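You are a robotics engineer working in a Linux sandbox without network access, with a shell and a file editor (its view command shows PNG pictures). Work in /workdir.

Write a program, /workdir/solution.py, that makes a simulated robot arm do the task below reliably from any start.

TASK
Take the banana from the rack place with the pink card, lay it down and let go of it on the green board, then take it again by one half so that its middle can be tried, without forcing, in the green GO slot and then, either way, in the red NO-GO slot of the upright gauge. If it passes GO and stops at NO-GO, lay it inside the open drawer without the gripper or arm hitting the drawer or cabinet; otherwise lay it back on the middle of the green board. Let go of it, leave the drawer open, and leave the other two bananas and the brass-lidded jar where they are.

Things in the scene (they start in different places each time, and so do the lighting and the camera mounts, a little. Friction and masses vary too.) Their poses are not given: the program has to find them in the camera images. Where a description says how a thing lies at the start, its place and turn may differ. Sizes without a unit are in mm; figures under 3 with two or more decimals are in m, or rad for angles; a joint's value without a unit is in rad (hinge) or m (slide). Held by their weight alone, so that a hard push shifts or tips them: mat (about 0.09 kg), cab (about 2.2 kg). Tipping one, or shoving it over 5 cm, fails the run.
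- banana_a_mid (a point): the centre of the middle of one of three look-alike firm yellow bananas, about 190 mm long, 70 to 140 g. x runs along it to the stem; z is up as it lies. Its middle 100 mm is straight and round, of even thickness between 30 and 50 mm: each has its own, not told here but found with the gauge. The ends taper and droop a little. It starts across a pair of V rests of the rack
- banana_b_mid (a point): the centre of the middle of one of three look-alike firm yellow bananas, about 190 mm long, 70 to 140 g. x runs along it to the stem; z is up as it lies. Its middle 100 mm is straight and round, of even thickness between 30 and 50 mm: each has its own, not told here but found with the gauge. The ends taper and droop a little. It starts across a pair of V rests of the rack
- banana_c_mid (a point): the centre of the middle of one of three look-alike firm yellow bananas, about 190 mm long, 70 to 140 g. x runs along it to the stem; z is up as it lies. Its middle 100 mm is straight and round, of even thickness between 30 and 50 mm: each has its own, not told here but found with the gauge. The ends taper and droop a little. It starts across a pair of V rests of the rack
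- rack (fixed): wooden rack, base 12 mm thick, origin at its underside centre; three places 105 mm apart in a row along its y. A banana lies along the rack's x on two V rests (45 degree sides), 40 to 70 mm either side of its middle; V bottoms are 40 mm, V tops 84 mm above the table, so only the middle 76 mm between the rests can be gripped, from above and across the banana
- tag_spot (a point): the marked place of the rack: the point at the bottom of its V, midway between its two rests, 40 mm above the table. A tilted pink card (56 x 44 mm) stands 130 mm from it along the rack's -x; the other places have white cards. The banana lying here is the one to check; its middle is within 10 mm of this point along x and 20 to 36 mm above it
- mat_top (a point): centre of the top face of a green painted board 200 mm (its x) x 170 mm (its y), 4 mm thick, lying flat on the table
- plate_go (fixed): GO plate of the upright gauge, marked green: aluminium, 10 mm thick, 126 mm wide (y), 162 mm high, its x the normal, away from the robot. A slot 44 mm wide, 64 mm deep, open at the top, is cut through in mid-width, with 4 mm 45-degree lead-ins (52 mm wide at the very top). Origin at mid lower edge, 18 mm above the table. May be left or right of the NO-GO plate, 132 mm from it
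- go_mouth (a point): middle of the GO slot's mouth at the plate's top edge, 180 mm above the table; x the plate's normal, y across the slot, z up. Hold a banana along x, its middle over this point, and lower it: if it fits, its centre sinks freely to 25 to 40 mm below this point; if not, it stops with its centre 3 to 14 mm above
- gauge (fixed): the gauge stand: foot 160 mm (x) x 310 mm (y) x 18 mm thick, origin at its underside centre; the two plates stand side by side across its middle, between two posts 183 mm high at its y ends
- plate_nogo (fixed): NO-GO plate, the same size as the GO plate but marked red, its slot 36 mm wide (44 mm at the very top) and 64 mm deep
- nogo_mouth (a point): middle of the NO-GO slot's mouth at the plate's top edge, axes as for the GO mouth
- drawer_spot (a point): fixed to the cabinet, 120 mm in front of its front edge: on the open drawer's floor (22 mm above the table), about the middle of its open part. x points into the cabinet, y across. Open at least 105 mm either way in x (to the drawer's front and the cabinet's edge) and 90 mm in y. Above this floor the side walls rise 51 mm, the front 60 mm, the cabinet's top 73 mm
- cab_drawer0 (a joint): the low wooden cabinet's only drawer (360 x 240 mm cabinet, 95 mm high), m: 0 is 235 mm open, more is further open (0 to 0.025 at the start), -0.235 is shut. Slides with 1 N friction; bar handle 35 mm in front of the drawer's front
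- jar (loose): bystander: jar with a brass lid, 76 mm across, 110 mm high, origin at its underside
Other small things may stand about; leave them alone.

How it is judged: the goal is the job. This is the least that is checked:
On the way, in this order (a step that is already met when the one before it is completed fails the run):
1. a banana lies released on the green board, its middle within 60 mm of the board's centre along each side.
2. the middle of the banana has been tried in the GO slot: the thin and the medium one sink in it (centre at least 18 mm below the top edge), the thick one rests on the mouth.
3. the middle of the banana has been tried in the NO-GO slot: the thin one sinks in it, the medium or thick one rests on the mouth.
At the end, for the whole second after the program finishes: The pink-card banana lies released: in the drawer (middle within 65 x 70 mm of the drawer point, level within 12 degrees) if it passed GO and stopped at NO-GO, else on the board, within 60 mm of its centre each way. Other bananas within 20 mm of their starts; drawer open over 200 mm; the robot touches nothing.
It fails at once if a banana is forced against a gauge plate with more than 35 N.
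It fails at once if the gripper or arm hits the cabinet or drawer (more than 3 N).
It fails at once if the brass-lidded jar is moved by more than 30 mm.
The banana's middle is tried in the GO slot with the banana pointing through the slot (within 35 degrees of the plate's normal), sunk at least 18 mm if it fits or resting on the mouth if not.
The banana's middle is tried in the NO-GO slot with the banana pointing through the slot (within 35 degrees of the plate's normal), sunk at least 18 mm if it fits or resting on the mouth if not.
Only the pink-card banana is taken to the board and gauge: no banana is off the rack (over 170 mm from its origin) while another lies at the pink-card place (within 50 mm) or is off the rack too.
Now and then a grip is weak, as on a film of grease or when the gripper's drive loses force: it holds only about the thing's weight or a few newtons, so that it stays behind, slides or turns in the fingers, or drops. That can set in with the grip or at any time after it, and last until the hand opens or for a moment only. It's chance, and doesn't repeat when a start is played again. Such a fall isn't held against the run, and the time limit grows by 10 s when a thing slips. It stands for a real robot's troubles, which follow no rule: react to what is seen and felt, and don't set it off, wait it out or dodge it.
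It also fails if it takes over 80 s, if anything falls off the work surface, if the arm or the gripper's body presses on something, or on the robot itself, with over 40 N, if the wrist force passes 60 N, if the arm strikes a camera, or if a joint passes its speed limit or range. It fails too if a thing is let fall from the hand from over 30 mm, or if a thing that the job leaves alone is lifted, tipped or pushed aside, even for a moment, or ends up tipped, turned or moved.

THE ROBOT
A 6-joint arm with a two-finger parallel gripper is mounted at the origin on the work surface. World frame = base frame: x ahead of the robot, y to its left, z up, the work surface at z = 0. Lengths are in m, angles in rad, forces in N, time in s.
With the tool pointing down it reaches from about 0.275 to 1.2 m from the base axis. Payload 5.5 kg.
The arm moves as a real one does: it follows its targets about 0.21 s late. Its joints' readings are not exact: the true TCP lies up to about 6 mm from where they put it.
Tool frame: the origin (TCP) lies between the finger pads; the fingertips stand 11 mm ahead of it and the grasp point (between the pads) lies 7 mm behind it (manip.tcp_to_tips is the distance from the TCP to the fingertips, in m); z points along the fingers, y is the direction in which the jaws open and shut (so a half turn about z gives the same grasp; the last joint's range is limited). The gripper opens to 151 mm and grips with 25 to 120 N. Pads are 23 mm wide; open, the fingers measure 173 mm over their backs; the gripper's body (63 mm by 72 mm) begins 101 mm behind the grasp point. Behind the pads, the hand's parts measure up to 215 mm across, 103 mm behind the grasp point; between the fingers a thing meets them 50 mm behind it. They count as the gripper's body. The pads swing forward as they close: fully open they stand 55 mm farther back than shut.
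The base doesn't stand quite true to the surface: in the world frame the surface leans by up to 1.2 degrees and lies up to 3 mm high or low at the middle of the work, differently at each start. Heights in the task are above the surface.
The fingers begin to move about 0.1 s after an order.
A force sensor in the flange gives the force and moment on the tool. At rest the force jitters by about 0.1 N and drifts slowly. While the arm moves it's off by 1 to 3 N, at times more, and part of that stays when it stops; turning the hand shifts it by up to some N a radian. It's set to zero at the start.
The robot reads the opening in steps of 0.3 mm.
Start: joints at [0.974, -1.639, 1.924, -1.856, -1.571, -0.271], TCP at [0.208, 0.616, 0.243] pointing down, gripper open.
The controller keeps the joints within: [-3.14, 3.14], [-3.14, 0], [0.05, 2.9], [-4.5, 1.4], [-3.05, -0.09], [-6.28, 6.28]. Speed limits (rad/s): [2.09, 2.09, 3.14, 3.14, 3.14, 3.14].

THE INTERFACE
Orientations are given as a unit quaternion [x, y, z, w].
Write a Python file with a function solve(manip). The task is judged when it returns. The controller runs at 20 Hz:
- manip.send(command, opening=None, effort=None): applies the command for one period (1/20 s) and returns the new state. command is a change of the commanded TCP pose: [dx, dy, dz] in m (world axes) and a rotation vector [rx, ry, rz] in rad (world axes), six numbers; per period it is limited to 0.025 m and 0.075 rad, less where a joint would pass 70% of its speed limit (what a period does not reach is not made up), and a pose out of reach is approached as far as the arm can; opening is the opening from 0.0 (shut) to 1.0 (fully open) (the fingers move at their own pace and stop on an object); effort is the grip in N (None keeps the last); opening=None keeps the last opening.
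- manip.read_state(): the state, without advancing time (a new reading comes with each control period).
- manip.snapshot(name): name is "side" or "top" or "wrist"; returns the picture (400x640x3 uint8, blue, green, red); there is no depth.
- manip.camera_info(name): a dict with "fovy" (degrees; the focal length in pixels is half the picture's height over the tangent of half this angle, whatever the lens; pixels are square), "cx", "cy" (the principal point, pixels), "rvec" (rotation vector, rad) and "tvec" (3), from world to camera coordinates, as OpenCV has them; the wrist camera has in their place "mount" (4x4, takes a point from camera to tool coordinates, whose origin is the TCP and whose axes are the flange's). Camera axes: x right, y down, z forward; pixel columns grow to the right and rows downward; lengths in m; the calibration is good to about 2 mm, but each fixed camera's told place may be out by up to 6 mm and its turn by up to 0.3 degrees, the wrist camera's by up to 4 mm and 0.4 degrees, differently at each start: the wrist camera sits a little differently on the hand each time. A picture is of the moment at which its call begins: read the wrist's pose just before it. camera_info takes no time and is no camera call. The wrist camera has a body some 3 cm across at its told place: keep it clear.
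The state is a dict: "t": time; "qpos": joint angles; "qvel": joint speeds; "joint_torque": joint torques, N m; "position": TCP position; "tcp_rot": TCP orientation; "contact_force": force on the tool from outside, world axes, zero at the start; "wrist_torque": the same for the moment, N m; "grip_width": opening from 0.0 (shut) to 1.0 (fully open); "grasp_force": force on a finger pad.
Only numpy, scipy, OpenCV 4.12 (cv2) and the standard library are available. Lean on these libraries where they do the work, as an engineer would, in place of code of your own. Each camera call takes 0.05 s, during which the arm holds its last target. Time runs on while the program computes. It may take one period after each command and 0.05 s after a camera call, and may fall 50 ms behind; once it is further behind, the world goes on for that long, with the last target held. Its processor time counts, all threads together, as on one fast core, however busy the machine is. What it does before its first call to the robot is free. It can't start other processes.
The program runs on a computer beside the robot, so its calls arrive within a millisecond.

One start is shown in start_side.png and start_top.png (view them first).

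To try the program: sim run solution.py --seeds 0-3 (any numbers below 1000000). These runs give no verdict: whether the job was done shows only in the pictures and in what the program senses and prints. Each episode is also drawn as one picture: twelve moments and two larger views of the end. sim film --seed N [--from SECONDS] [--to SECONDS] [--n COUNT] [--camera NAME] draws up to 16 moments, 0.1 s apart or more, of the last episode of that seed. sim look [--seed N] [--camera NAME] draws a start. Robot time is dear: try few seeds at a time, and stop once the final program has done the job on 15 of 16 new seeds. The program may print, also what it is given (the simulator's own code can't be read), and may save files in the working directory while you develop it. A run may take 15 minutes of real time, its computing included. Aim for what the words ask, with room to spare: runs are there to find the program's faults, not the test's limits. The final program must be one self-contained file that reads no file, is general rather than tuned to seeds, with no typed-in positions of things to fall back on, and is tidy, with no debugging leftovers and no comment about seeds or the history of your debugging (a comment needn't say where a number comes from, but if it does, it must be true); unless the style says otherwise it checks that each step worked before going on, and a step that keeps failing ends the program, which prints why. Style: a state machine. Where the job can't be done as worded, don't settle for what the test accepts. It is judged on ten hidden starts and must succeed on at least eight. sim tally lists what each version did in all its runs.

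```bash
cd /workdir; ls -la; sim --help; nproc; python3 -V
```

View /workdir/start_side.png

View /workdir/start_top.png

```text
total 664
drwxr-xr-x  3 agent agent   4096 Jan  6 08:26 .
drwxr-xr-x 23 root  root    4096 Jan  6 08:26 ..
drwxr-xr-x  2 agent agent   4096 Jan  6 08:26 pics
-rw-r--r--  1 agent agent 341103 Jan  1  1970 start_side.png
-rw-r--r--  1 agent agent 319928 Jan  1  1970 start_top.png
usage: sim [-h] {run,look,film,tally} ...

positional arguments:
  {run,look,film,tally}

options:
  -h, --help            show this help message and exit
4
Python 3.13.15
```

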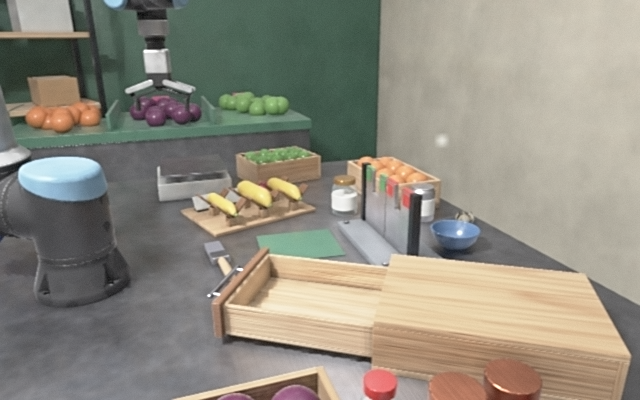

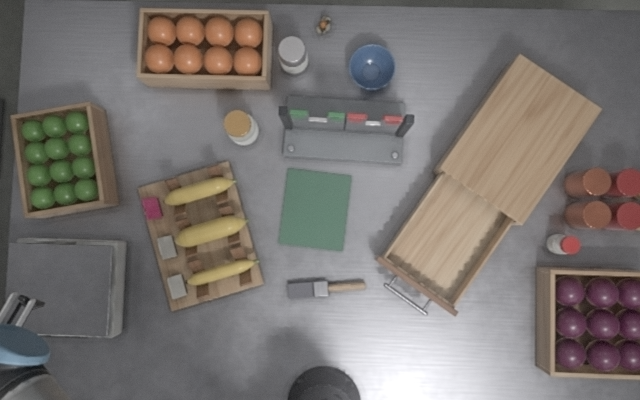

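```bash
cd /workdir; for c in run look film tally; do sim $c --help; done; ls pics; sim tally; for s in 1 2 3 4 5 6; do sim look --seed $s --camera top; done; ls pics
```

```text
usage: sim run [-h] [--seeds SEEDS] [--film] program

positional arguments:
  program

options:
  -h, --help     show this help message and exit
  --seeds SEEDS
  --film
usage: sim look [-h] [--seed SEED] [--camera CAMERA]

options:
  -h, --help       show this help message and exit
  --seed SEED
  --camera CAMERA
usage: sim film [-h] [--seed SEED] [--from START] [--to STOP] [--n N]
                [--camera CAMERA]

options:
  -h, --help       show this help message and exit
  --seed SEED
  --from START
  --to STOP
  --n N
  --camera CAMERA
usage: sim tally [-h] [program]

positional arguments:
  program

options:
  -h, --help  show this help message and exit
no runs yet
picture: /workdir/pics/look_1.png
picture: /workdir/pics/look_2.png
picture: /workdir/pics/look_3.png
picture: /workdir/pics/look_4.png
picture: /workdir/pics/look_5.png
picture: /workdir/pics/look_6.png
look_1.png
look_2.png
look_3.png
look_4.png
look_5.png
look_6.png
```

```bash
cd /workdir; python3 -c "
import cv2,numpy as np
I=[cv2.imread(f'pics/look_{i}.png') for i in range(1,7)]
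print(I[0].shape)
cv2.imwrite('m.png',np.vstack([np.hstack(I[i:i+2]) for i in (0,2,4)]))"
```

View /workdir/m.png

```text
(400, 640, 3)
```

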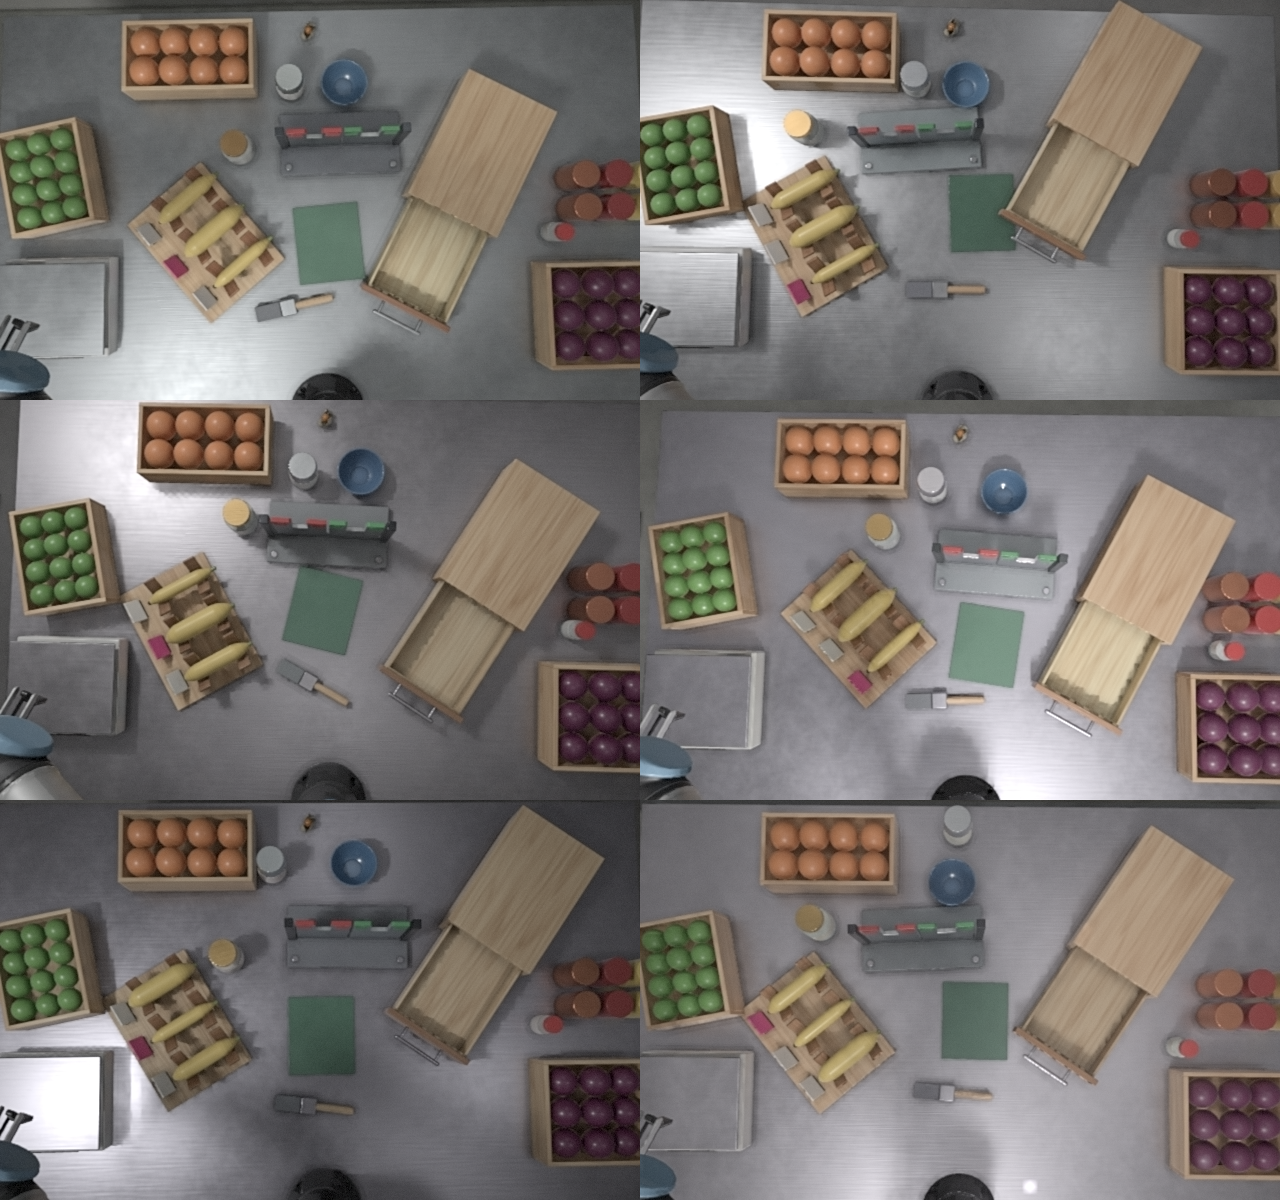

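```bash
cd /workdir; mkdir -p d; cat > probe.py <<'E'
import numpy as np, cv2, pickle
def solve(m):
    s=m.read_state(); print(s); print([a for a in dir(m) if not a.startswith('_')], m.tcp_to_tips)
    for c in ('top','side','wrist'):
        print(c,m.camera_info(c)); cv2.imwrite(f'd/p_{c}.png',m.snapshot(c))
E
sim run probe.py --seeds 0; ls d pics
```

```text
seed 0: ran (1.45 s)
  peaks (forces smoothed over 0.04 s; joint_speed as a share of its limit): {'wrist_N': 0.03, 'joint_speed': 0.0}
  printed:
    {'t': 0.0, 'qpos': array([ 0.97397725, -1.63871243,  1.9242435 , -1.85629127, -1.57079908,
           -0.27105941]), 'qvel': array([ 0.00131374, -0.00062373, -0.00222127, -0.00148091, -0.0021395 ,
           -0.00010281]), 'joint_torque': array([ 3.33188865e-02, -4.09779828e+01, -4.70088462e+01, -4.47756722e+00,
           -1.53035717e-02,  4.13460055e-03]), 'position': array([0.20805162, 0.61579243, 0.24298856]), 'tcp_rot': array([ 8.12412639e-01,  5.83082931e-01, -1.64829897e-05,  7.51088738e-06]), 'contact_force': array([0., 0., 0.]), 'wrist_torque': array([-3.77593775e-05, -5.31286504e-04,  3.21380732e-04]), 'grasp_force': 0.0, 'grip_width': 0.9993236074270557}
    ['Unreachable', 'camera_info', 'read_state', 'send', 'snapshot', 'tcp_to_tips'] 0.011
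    top {'fovy': 44.12052774631238, 'cx': 321.0228944294955, 'cy': 196.744520901972, 'rvec': array([ 2.17701017, -2.19370181,  0.0590123 ]), 'tvec': array([0.00270612, 0.54179603, 1.23499959])}
    side {'fovy': 46.26624249554777, 'cx': 316.06164119763656, 'cy': 199.60466537680725, 'rvec': array([ 1.85574235, -0.27434071,  0.20974475]), 'tvec': array([-0.51561717,  0.16554828,  1.03185373])}
    wrist {'fovy': 68.63466849977053, 'cx': 322.2707868983524, 'cy': 198.1864886780659, 'mount': array([[ 2.90769130e-04, -9.46090028e-01, -3.23903651e-01,
             8.76659769e-02],
           [ 9.99999937e-01,  2.08424417e-04,  2.88915696e-04,
            -1.33650374e-02],
           [-2.05830829e-04, -3.23903714e-01,  9.46090028e-01,
            -2.11317066e-01],
           [ 0.00000000e+00,  0.00000000e+00,  0.00000000e+00,
             1.00000000e+00]])}
1 run
d:
p_side.png
p_top.png
p_wrist.png

pics:
look_1.png
look_2.png
look_3.png
look_4.png
look_5.png
look_6.png
```

```bash
cd /workdir; python3 -c "
import cv2,numpy as np
t=cv2.imread('d/p_top.png')
cv2.imwrite('m.png',cv2.resize(t[40:340,120:620],None,fx=3,fy=3,interpolation=cv2.INTER_CUBIC))"
```

View /workdir/m.png

View /workdir/d/p_wrist.png

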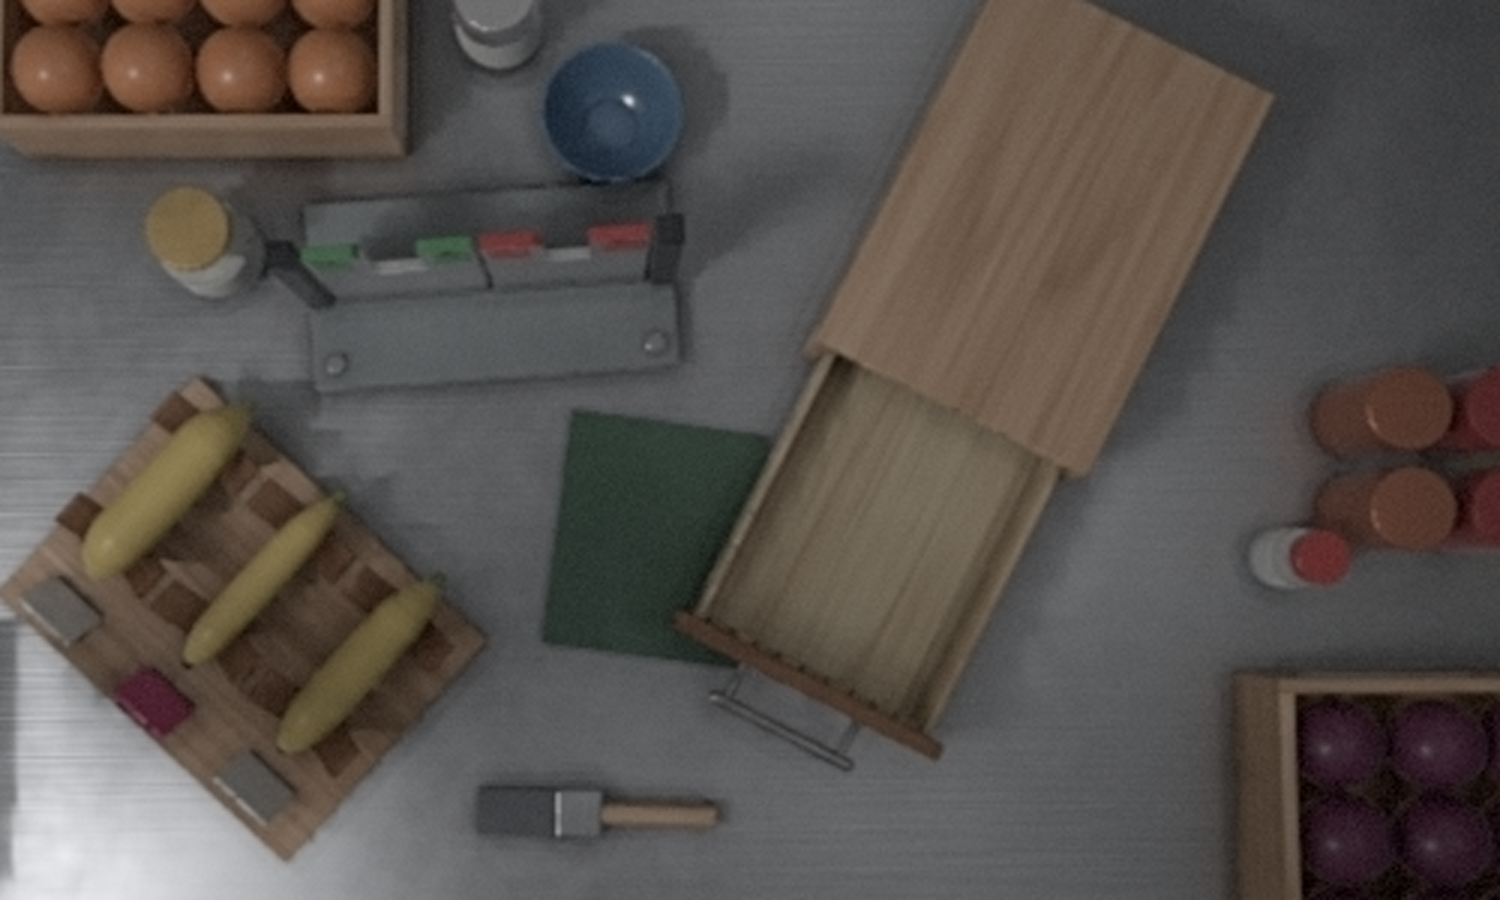

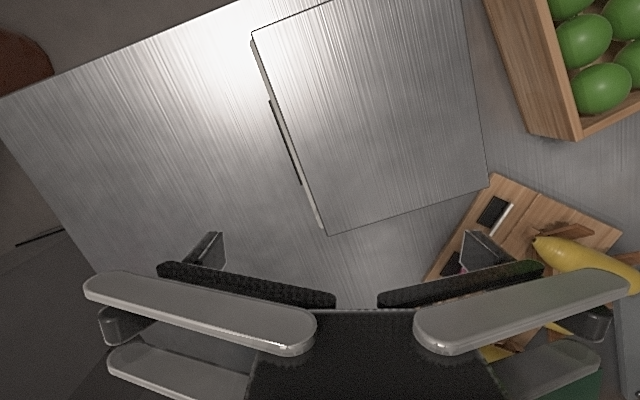

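```bash
cd /workdir; time (for s in $(seq 7 30); do sim look --seed $s --camera top >/dev/null; done); for s in $(seq 1 30); do mv pics/look_$s.png d/top_$s.png; done; cp d/p_top.png d/top_0.png; python3 -c "
import cv2,numpy as np
I=[cv2.resize(cv2.imread(f'd/top_{i}.png'),None,fx=.75,fy=.75,interpolation=cv2.INTER_AREA) for i in range(7,31)]
cv2.imwrite('m.png',np.vstack([np.hstack(I[i:i+4]) for i in range(0,24,4)]))"
```

View /workdir/m.png

```text

real	1m40.391s
user	0m1.035s
sys	0m0.218s
```

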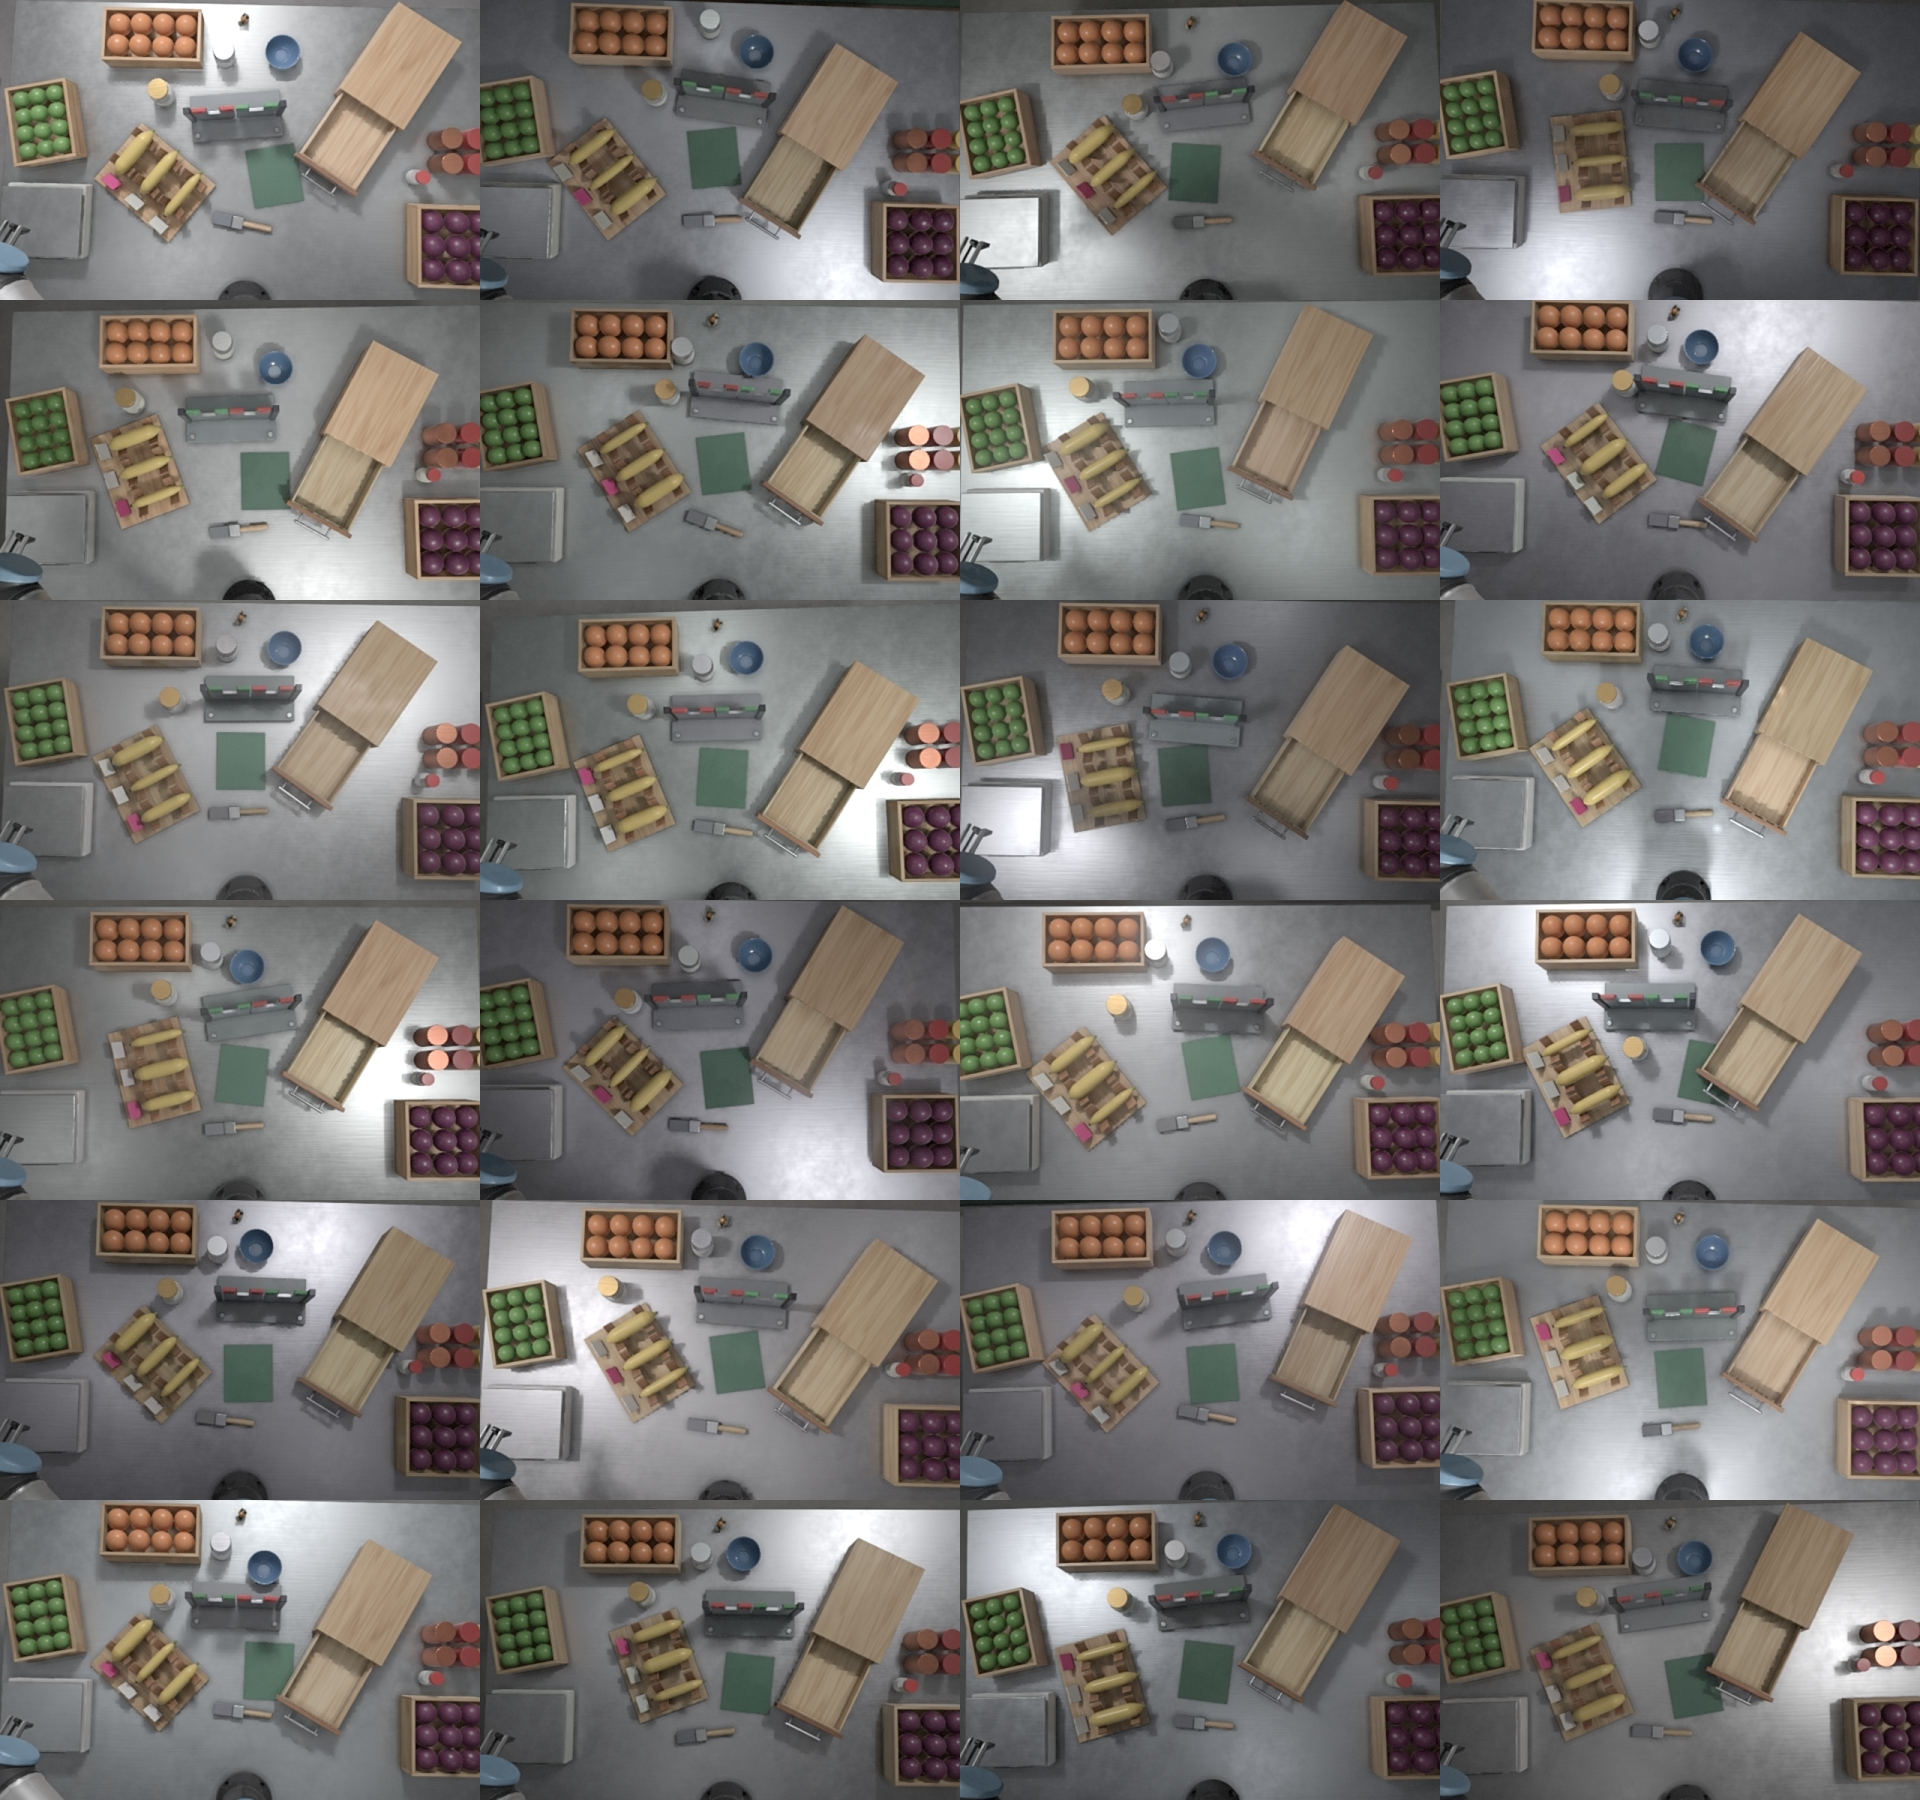

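```bash
cd /workdir; python3 -c "
import cv2,numpy as np
I=[cv2.resize(cv2.imread(f'd/top_{i}.png')[90:330,200:480],None,fx=3.4,fy=3.4,interpolation=cv2.INTER_CUBIC) for i in (22,30)]
cv2.imwrite('m.png',np.hstack(I))
R=[]
for i in (0,7,10,18,12,25):
    im=cv2.imread(f'd/top_{i}.png'); im=cv2.GaussianBlur(im,(0,0),.8).astype(np.float32)
    g=np.median((im/ (im.mean(2,keepdims=True)+1e-3)).reshape(-1,3),0); print(g); im/=g
    h=cv2.cvtColor(im/255,cv2.COLOR_BGR2HSV)
    H=cv2.applyColorMap(np.clip(((h[...,0]+60)%360)/150*255,0,255).astype(np.uint8),cv2.COLORMAP_TURBO); H[h[...,1]<.15]=0
    S=cv2.applyColorMap(np.clip(h[...,1]*300,0,255).astype(np.uint8),cv2.COLORMAP_TURBO)
    R.append(np.hstack([im.clip(0,255).astype(np.uint8),H,S]))
cv2.imwrite('m2.png',np.vstack(R[:5]))"
```

View /workdir/m.png

View /workdir/m2.png

```text
[1.0104659  0.99660003 0.9919306 ]
[1.0046442  0.99999297 0.9939119 ]
[1.0277683  0.99016434 0.98084986]
[1.0211    1.0041199 0.9749927]
[1.0032688  1.0095142  0.98539424]
[1.0204525  0.983187   0.99544096]
```

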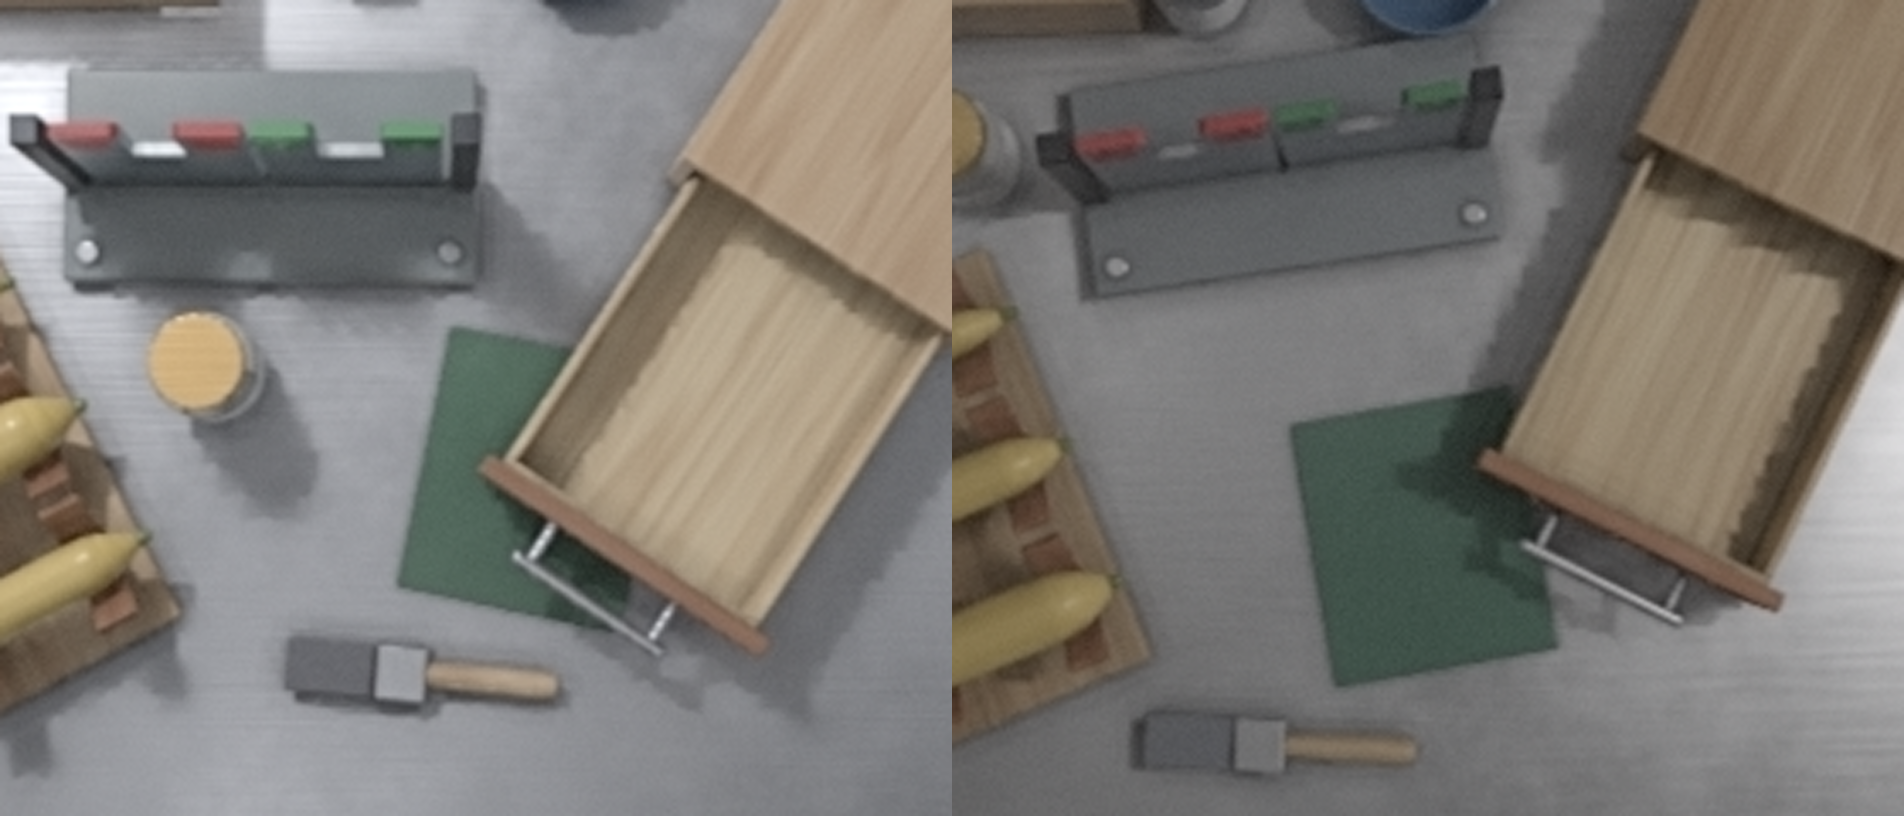

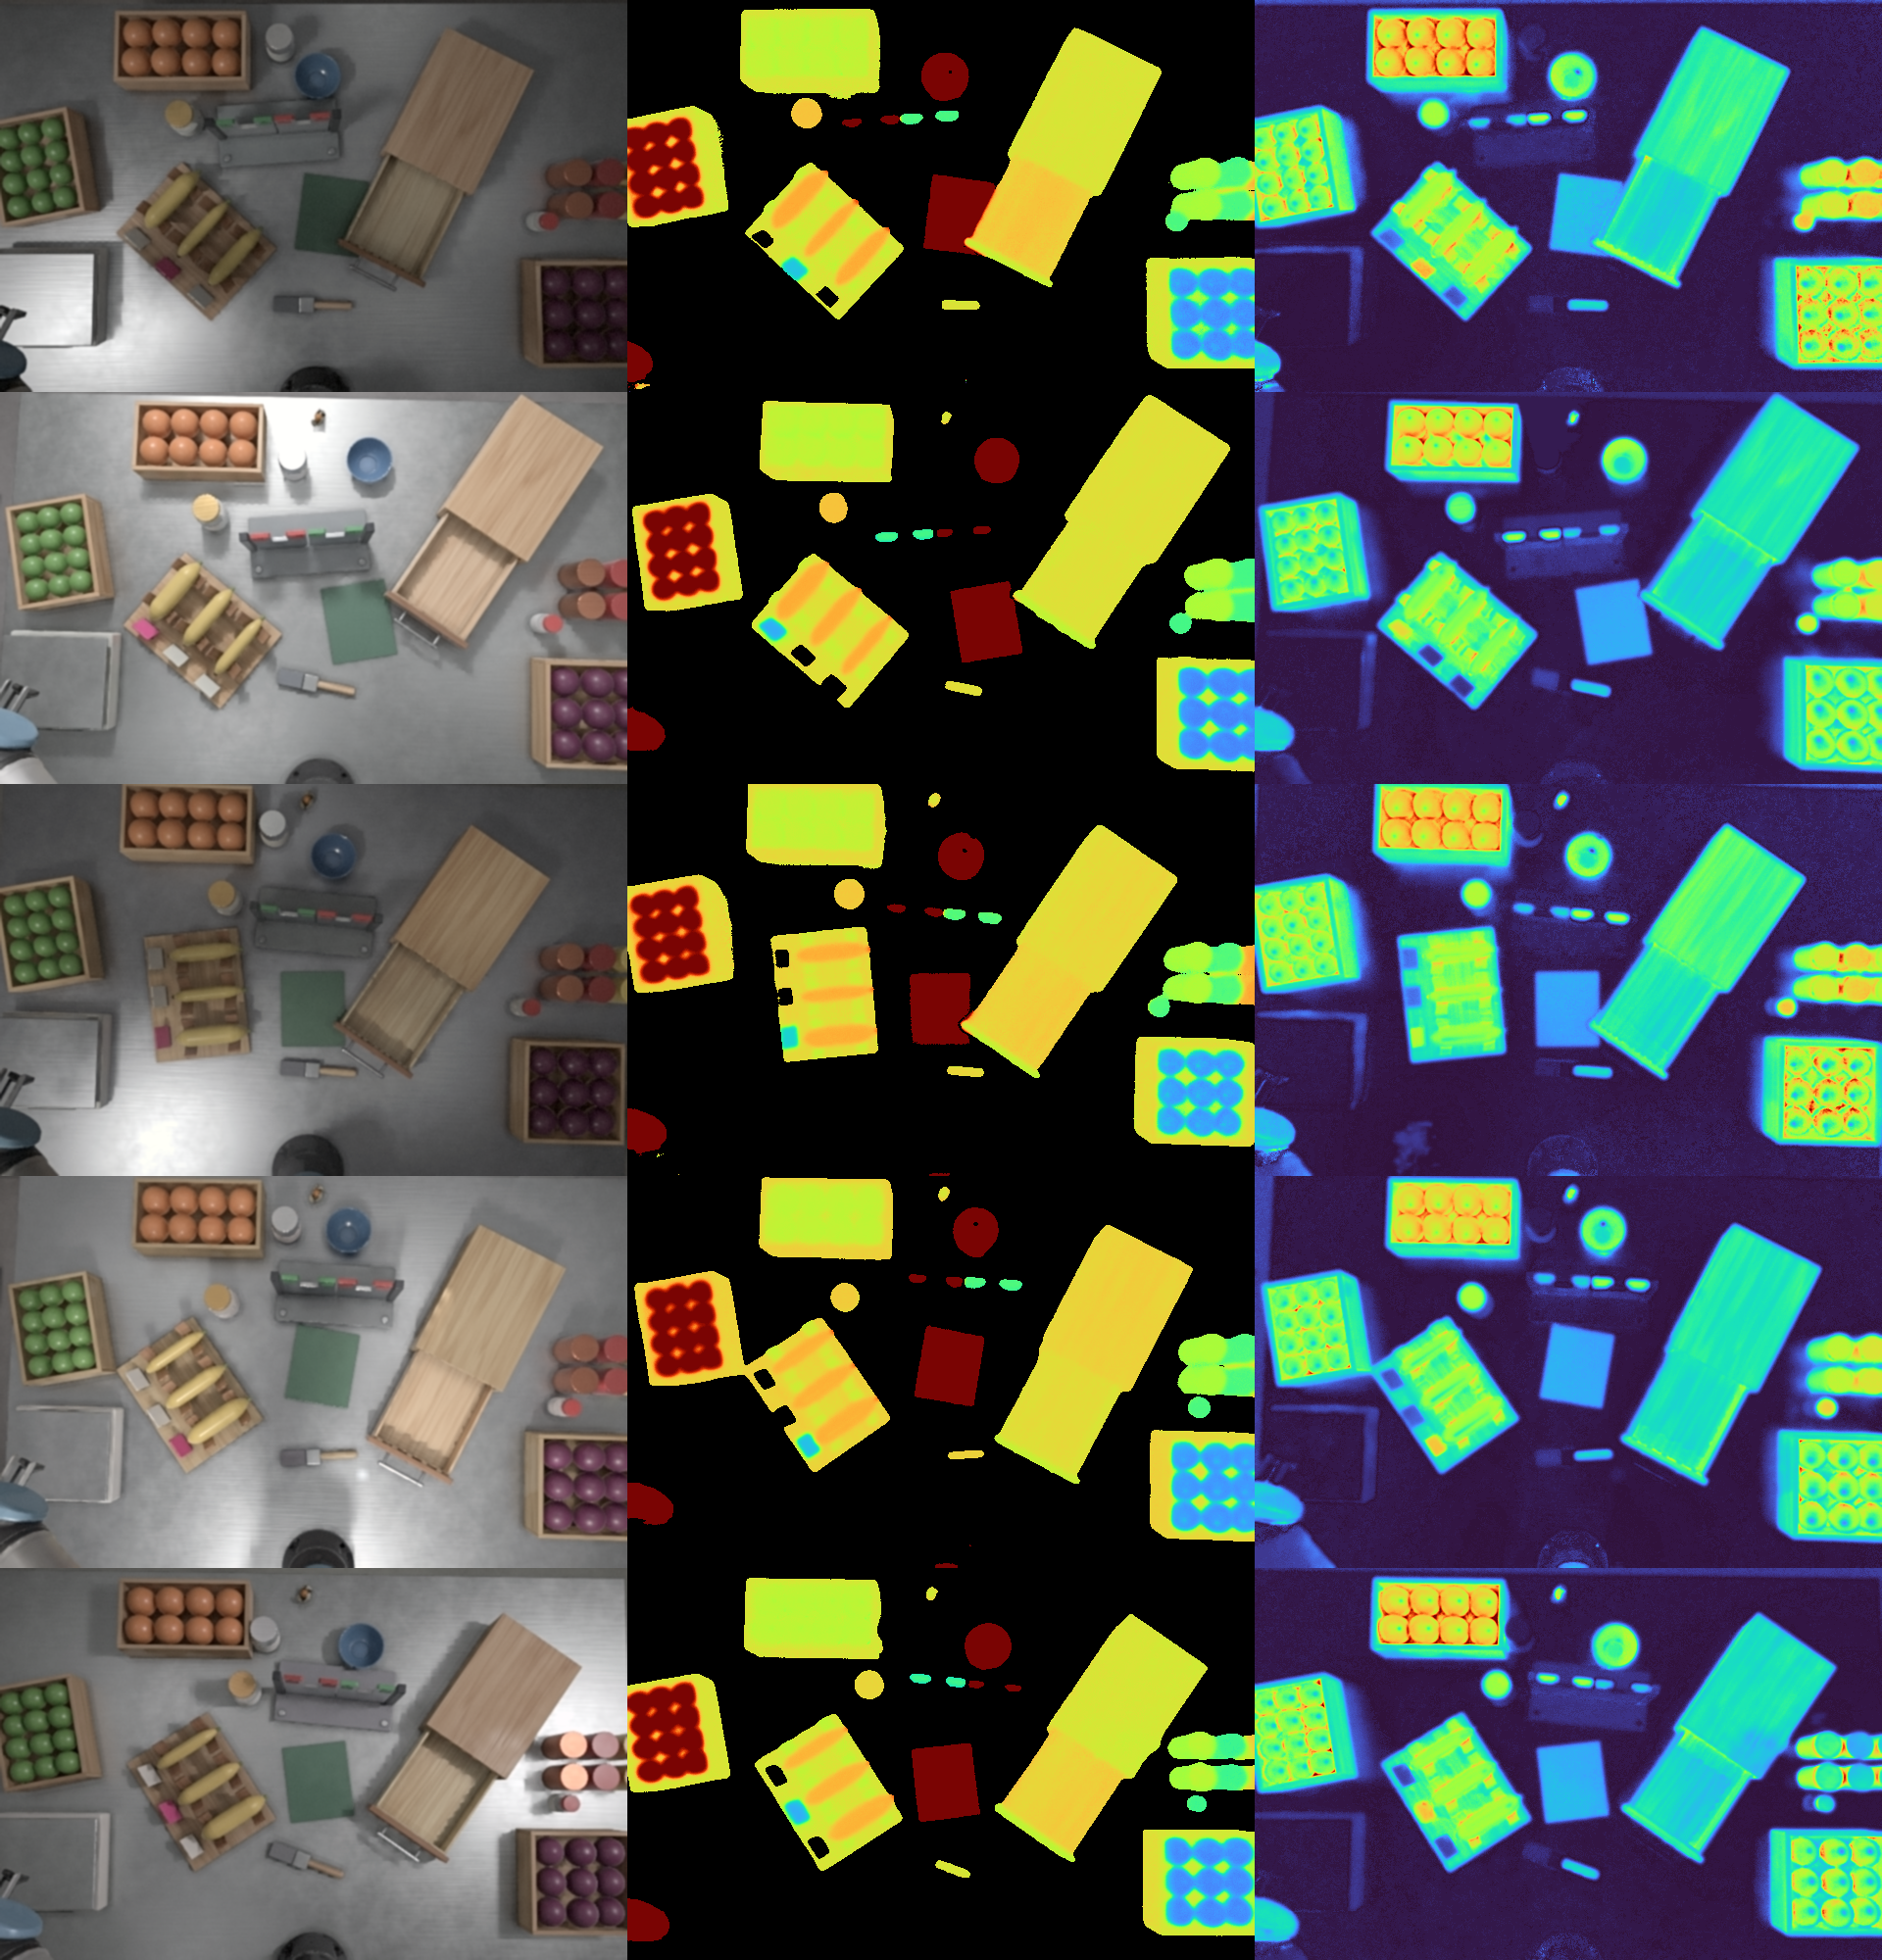

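```bash
cd /workdir; cat > vis.py <<'E'
import cv2
import numpy as np
from scipy.optimize import least_squares
from scipy.spatial.transform import Rotation

cv2.setNumThreads(1)

class Failure(Exception):
    pass

def heading(yaw):
    return np.array([np.cos(yaw), np.sin(yaw)])

def turn(yaw):
    c, s = np.cos(yaw), np.sin(yaw)
    return np.array([[c, -s], [s, c]])

def wrap(a, period=2*np.pi):
    return (a + period/2) % period - period/2

class View:
    def __init__(self, image, info, rot, eye, gain=None):
        self.image = image
        f = image.shape[0] / 2 / np.tan(np.radians(info["fovy"]) / 2)
        self.K = np.array([[f, 0, info["cx"]], [0, f, info["cy"]], [0, 0, 1]])
        self.rot, self.eye = rot, eye
        bgr = cv2.GaussianBlur(image.astype(np.float32) / 255, (0, 0), 0.8)
        sample = bgr[::8, ::8].reshape(-1, 3)
        tint = sample / (sample.mean(1, keepdims=True) + 1e-3)
        grey = (np.ptp(tint, axis=1) < 0.15) & (sample.mean(1) > 0.15) & (sample.max(1) < 0.95)
        if grey.sum() > 100:
            bgr /= np.median(tint[grey], axis=0)
        self.hue, self.sat, self.val = cv2.split(cv2.cvtColor(bgr, cv2.COLOR_BGR2HSV))
    def mask(self, colour):
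        lo, hi, sat, val = COLOURS[colour]
        return (((self.hue - lo) % 360 < (hi - lo) % 360) & (self.sat > sat) & (self.val > val)).astype(np.uint8)
    def project(self, p):
        q = (np.asarray(p) - self.eye) @ self.rot @ self.K.T
        return q[..., :2] / q[..., 2:]
    def rays(self, px):
        px = np.asarray(px, float)
        return np.concatenate([px, np.ones_like(px[..., :1])], -1) @ np.linalg.inv(self.K).T @ self.rot.T
    def on_plane(self, px, z):
        r = self.rays(px)
        return self.eye[:2] + r[..., :2] * (z - self.eye[2]) / r[..., 2:]
    def outlines(self, mask, least=8):
        cs, _ = cv2.findContours(mask, cv2.RETR_EXTERNAL, cv2.CHAIN_APPROX_NONE)
        return [c[:, 0] for c in cs if len(c) >= least]

COLOURS = {"banana": (44, 68, .36, .12), "pink": (310, 345, .45, .12), "board": (115, 175, .17, .06),
   "go": (100, 160, .2, .1), "nogo": (345, 14, .3, .1), "wood": (8, 60, .17, .08), "brass": (32,50,.35,.15)}
E
cat > t1.py <<'E'
from vis import *
info={'fovy': 44.12052774631238, 'cx': 321.0228944294955, 'cy': 196.744520901972, 'rvec': np.array([ 2.17701017, -2.19370181,  0.0590123 ]), 'tvec': np.array([0.00270612, 0.54179603, 1.23499959])}
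def top(i):
    R=cv2.Rodrigues(info['rvec'])[0].T
    return View(cv2.imread(f'd/top_{i}.png'),info,R,-R@info['tvec'])
if __name__=='__main__':
  for i in range(31):
    v=top(i); 
    if i==0: print(v.eye)
    print(i)
    for col,z in (('banana',.068),('pink',.03),('go',.178),('nogo',.178),('board',.004)):
        o=[]
        for c in v.outlines(v.mask(col)):
            p=v.on_plane(c,z).astype(np.float32)*1000
            (x,y),(a,b),an=cv2.minAreaRect(p)
            if abs(y)<500 and x<950 and max(a,b)>20 and (col!='go' or max(a,b)<100): o.append(f'({x:.0f},{y:.0f} {max(a,b):.0f}x{min(a,b):.0f})')
        print('  ',col,*o)
E
python3 t1.py | head -120
```

```text
[ 0.46335335 -0.01199139  1.26646521]
0
   banana
   pink (352,375 46x30)
   go (694,202 36x14) (701,116 34x16)
   nogo (367,328 58x37) (703,66 42x16) (708,-15 45x18)
   board (485,-42 192x159) (731,237 49x16) (738,136 44x21)
1
   banana
   pink (371,366 39x23)
   go (679,-75 31x16) (682,-157 31x14)
   nogo (382,317 54x34) (677,52 40x18) (678,-27 42x18)
   board (425,-17 183x152) (713,-85 41x23) (716,-183 46x21)
2
   banana (369,297 53x10) (474,333 164x28)
   pink (309,405 47x31)
   go (688,74 31x14) (692,-9 29x14)
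   nogo (328,353 55x37) (681,202 36x11) (685,122 34x11)
   board (502,-53 188x158) (723,87 39x18) (729,-9 39x21)
3
   banana (387,250 168x35) (479,296 167x40) (570,342 160x21)
   pink (419,405 49x31)
   go (689,-125 38x17) (693,-41 35x18)
   nogo (424,354 55x37) (697,6 38x14) (702,88 40x14)
   board (510,-4 190x159) (725,-145 47x21) (731,-47 41x21)
4
   banana (419,161 155x25) (497,231 166x40) (569,303 163x33)
   pink (332,253 42x24)
   go (446,-13 80x34) (617,-194 31x10) (627,-111 29x11)
   nogo (348,221 53x37) (629,-62 38x14) (638,15 38x13)
   board (420,-64 183x154) (643,-226 46x16) (652,-127 39x16)
5
   banana (392,280 174x39) (483,332 169x31) (575,389 176x48)
   pink (417,453 43x28)
   go (693,-183 42x18) (693,-99 38x18)
   nogo (423,395 53x35) (695,-49 45x16) (697,32 40x14)
   board (444,-1 194x162) (728,-209 57x24) (731,-113 44x24)
6
   banana (398,273 166x42) (480,336 159x27) (563,400 164x36)
   pink
   go (689,72 32x15) (692,-12 33x14)
   nogo (415,-499 37x35) (479,441 58x37) (685,204 40x14) (689,121 40x14)
   board (484,-35 181x151) (724,85 41x21) (728,-12 44x21)
7
   banana
   pink (431,431 54x29)
   go (650,-8 31x11) (655,-93 31x13)
   nogo (436,379 61x45) (641,122 42x13) (647,40 38x13)
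   board (447,-115 185x157) (680,-9 40x18) (687,-106 41x18)
8
   banana (431,226 25x11)
   pink (382,462 51x34)
   go (709,8 35x19) (724,93 39x17)
   nogo (393,404 60x39) (689,-121 42x18) (703,-41 42x18)
   board (509,23 188x159) (748,11 44x24) (765,110 50x23)
9
   banana
   pink (401,385 45x24)
   go (693,-37 36x16) (701,-122 40x16)
   nogo (410,336 57x35) (678,90 41x14) (687,12 41x17)
   board (458,22 187x158) (728,-41 41x21) (738,-140 47x21)
10
   banana
   pink (394,394 25x11)
   go (681,16 31x14) (690,100 29x11)
   nogo (401,339 49x35) (461,-487 40x39) (666,-112 45x18) (675,-32 42x16)
   board (462,6 176x151) (715,22 40x20) (726,119 42x18)
11
   banana (460,363 21x8) (572,362 29x17)
   pink (344,392 48x33)
   go (476,-38 66x53) (639,140 33x13) (642,58 33x11)
   nogo (358,343 56x40) (644,9 38x11) (645,-70 40x11)
   board (431,-82 183x152) (667,166 47x21) (671,70 41x18)
12
   banana
   pink (414,370 52x37)
   go (697,-164 27x9) (706,-82 27x11)
   nogo (420,323 62x45) (712,-34 38x14) (722,46 38x14)
   board (488,-8 187x156) (734,-188 37x15) (746,-93 36x16)
13
   banana
   pink
   go (691,83 22x9) (692,-2 27x9)
   nogo (427,376 47x30) (688,209 34x11) (690,130 36x11)
   board (437,10 182x149) (726,96 36x13) (727,-0 36x13)
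14
   banana (436,178 153x30) (514,250 170x38) (594,314 130x22)
   pink (517,417 53x32)
   go (701,-121 33x16) (713,-39 33x16)
   nogo (510,365 60x40) (721,10 41x17) (733,91 44x17)
   board (526,-18 184x157) (740,-140 46x21) (754,-44 41x21)
15
   banana
   pink (296,352 45x27)
   go (707,-13 22x7) (707,72 22x7)
   nogo (316,309 57x43) (707,-58 31x9)
   board (464,7 132x110) (746,-11 36x13) (746,87 34x13)
16
   banana
   pink (451,449 51x37)
   go (646,-90 22x4) (646,-7 24x7)
   nogo (452,394 60x42) (644,123 45x13) (645,41 40x13)
   board (439,-4 185x156) (675,-103 36x10) (675,-6 34x13)
17
   banana (463,234 38x18)
   pink (535,452 32x20)
   go (622,-93 33x13) (630,-9 33x16)
   nogo (525,392 49x36) (634,41 40x13) (640,122 42x11)
   board (451,53 182x148) (647,-106 44x21) (656,-9 44x21)
18
   banana
   pink (349,341 45x29)
   go (512,38 22x11) (549,29 44x29) (731,-30 29x16) (740,51 29x14)
   nogo (364,298 54x36) (723,-158 40x16) (729,-79 38x16)
   board (551,-19 185x153) (774,-34 36x24) (783,62 42x18)
19
   banana
   pink (337,354 47x29)
   go (643,72 27x9) (655,-13 27x11)
   nogo (352,310 58x41) (662,-58 35x12) (673,-139 38x11)
```

```bash
cd /workdir; cat > t2.py <<'E'
from t1 import *
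print('hue ',*[f'{h:4d}' for h in range(16,60,2)])
for i in range(31):
    v=top(i); h=v.hue[150:320,110:290]; s=v.sat[150:320,110:290]
    b=(h>39)&(h<60)&(s>.3); p=(h>300)&(h<350)&(s>.35)
    print(f'{i:3d} ',*[f'{n:4d}' for n in np.histogram(h[s>.3],range(16,62,2))[0]],'| S',np.percentile(s[b],[10,50]).round(2),'pink',np.percentile(h[p],[10,50,90]).round(),np.median(s[p]).round(2), 'cab',np.median(v.hue[100:130,490:510]).round())
E
python3 t2.py
```

```text
hue    16   18   20   22   24   26   28   30   32   34   36   38   40   42   44   46   48   50   52   54   56   58
  0    17   16   30  402 1482 3590  649  332  274  289  300  382  575 2150   13    7    3    2    1    0    0    0 | S [0.41 0.44] pink [341. 342. 347.] 0.56 cab 28.0
  1    14   13   37  482  520  567  733 2110  637  375  367  473  936 1580   10    5    3    0    0    0    0    0 | S [0.39 0.42] pink [342. 344. 348.] 0.54 cab 32.0
  2     6    6    8    5  368  906  807 2208  576  387  353  374  522 1735  637    9    1    1    0    0    0    0 | S [0.36 0.4 ] pink [339. 340. 347.] 0.54 cab 31.0
  3     9    6    4    6    5   43  690 1058 1981  660  325  301  343  410  681 1830   13    2    0    0    0    0 | S [0.35 0.4 ] pink [337. 339. 347.] 0.54 cab 37.0
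  4    16   19   20   27   37  302  892 1420 2294  937  346  306  335  420 1008 1343    5    1    1    0    0    0 | S [0.37 0.41] pink [340. 342. 348.] 0.51 cab 36.0
  5     3    2    2    1    1   16  465  649  522 1186  906  348  680  423  649 2275   41   12    5    4    2    1 | S [0.37 0.42] pink [341. 343. 347.] 0.53 cab 38.0
  6     8    8    5    5    9   11  770  858 1221  473  330  329  338  414  696 1907    8    2    0    0    0    0 | S [0.34 0.38] pink [340. 342. 347.] 0.49 cab 35.0
  7    18   22   33  145  922 1169 2715  495  339  315  343  418  655 1981    8    1    0    0    0    0    0    0 | S [0.36 0.4 ] pink [335. 337. 347.] 0.48 cab 29.0
  8    11   16   23   24  436 1075 2214 2284  462  343  334  378  563 2280   94   11    0    0    0    0    0    0 | S [0.41 0.44] pink [338. 340. 346.] 0.54 cab 30.0
  9    14   15   16   83 2096 2163  473  333  295  314  340  455 1073 1332   10    2    1    0    0    0    0    0 | S [0.4  0.42] pink [342. 344. 349.] 0.56 cab 27.0
 10     7    7    3   35  430  772  745 2632 1159  393  360  423  668 1868   10    8    2    0    0    0    0    0 | S [0.37 0.42] pink [344. 346. 348.] 0.44 cab 33.0
 11    12   15   18   28  763 1532 3134  413  318  287  306  362  493 1946  173    3    0    0    0    0    0    0 | S [0.38 0.41] pink [337. 339. 347.] 0.53 cab 30.0
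 12    17   24  199  887 1140 2408  666  340  315  338  415  613 2138   43    8    1    0    0    0    0    0    0 | S [0.39 0.42] pink [335. 338. 347.] 0.52 cab 28.0
 13     0    0    3  468  465  168  121  163  213  282  444 1235 1239    2    0    0    0    0    0    0    0    0 | S [0.33 0.36] pink [342. 343. 345.] 0.38 cab 28.0
 14     4   10   11    7   46  434  782  733 1747  662  374  351  425  753 1989   13    6    1    0    0    0    0 | S [0.39 0.42] pink [337. 339. 346.] 0.49 cab 34.0
 15     5    7    7   21  400  749  539  376  354  337  354  402  574 2152   58    2    0    0    0    0    0    0 | S [0.35 0.39] pink [337. 340. 347.] 0.47 cab 32.0
 16    17   12  395  693  698  901 2007  590  354  361  430  640 2029   12    7    1    0    0    0    0    0    0 | S [0.39 0.42] pink [335. 337. 345.] 0.52 cab 29.0
 17     1    0    0    0    7  460  515  362  281  278  279  346  611 2062  120    8    4    0    0    0    0    0 | S [0.34 0.39] pink [342. 344. 348.] 0.44 cab 33.0
 18     4    7    8   28  308  602  685  944 1859  543  447  548 1527 1077   13   10    1    0    0    0    0    0 | S [0.36 0.4 ] pink [339. 341. 347.] 0.53 cab 34.0
 19    11   18   23   90 1149 1924 1191  371  321  301  346  441  814 1576    4    0    0    0    0    0    0    0 | S [0.37 0.4 ] pink [336. 339. 347.] 0.47 cab 28.0
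 20     8    9   25   38  443  660  642 1044 2216 1096  416  376  430  783 2005    9    2    0    0    0    0    0 | S [0.39 0.42] pink [338. 340. 347.] 0.54 cab 34.0
 21     1    1    2   24  582 1300 1030  666  303  320  334  410  598 2060  139    0    0    0    0    0    0    0 | S [0.36 0.38] pink [337. 339. 346.] 0.48 cab 30.0
 22     8    6    7  363  700  742  737 1512  534  351  920  450  757 1966   10    2    0    0    0    0    0    0 | S [0.37 0.41] pink [337. 339. 346.] 0.53 cab 33.0
 23    12   22   21   20   28  112  621  504  533  789 2169 1382  458  544 2027  471   10    8    1    0    0    0 | S [0.38 0.43] pink [338. 341. 348.] 0.53 cab 38.0
 24     2    2    2    1  144  670  632  637  851  381  309  345  432  822 1748    6    2    1    0    0    0    0 | S [0.35 0.38] pink [340. 342. 348.] 0.5 cab 35.0
 25    13   13   27   21   38  190 1125 1411  742  336  300  303  326  440  997 1258    4    0    0    0    0    0 | S [0.37 0.4 ] pink [339. 341. 347.] 0.47 cab 32.0
 26     9   15   20   15   43  515 1057 1743  833  370  373  421  648 1821    6    2    0    0    0    0    0    0 | S [0.35 0.4 ] pink [338. 340. 347.] 0.52 cab 32.0
 27    26   19   27  542  784  812 2414 1356  371  333  362  483 1190 1200    8    1    1    0    0    0    0    0 | S [0.39 0.42] pink [337. 340. 347.] 0.52 cab 31.0
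 28    10   11   14   24  489  625  567  600 1479  831  366  380  446  934 1526    9    3    1    0    0    0    0 | S [0.38 0.42] pink [336. 339. 347.] 0.51 cab 35.0
 29     9   10   43   44  235 1302 2127 1693  425  352  372  408  689 2057   16   11    5    2    0    0    0    0 | S [0.36 0.42] pink [340. 341. 347.] 0.56 cab 31.0
 30    12   18   16  461  624  540  589 1503 1041  396  377  400  602 2182   24   10    2    0    0    0    0    0 | S [0.38 0.41] pink [337. 339. 347.] 0.5 cab 33.0
```

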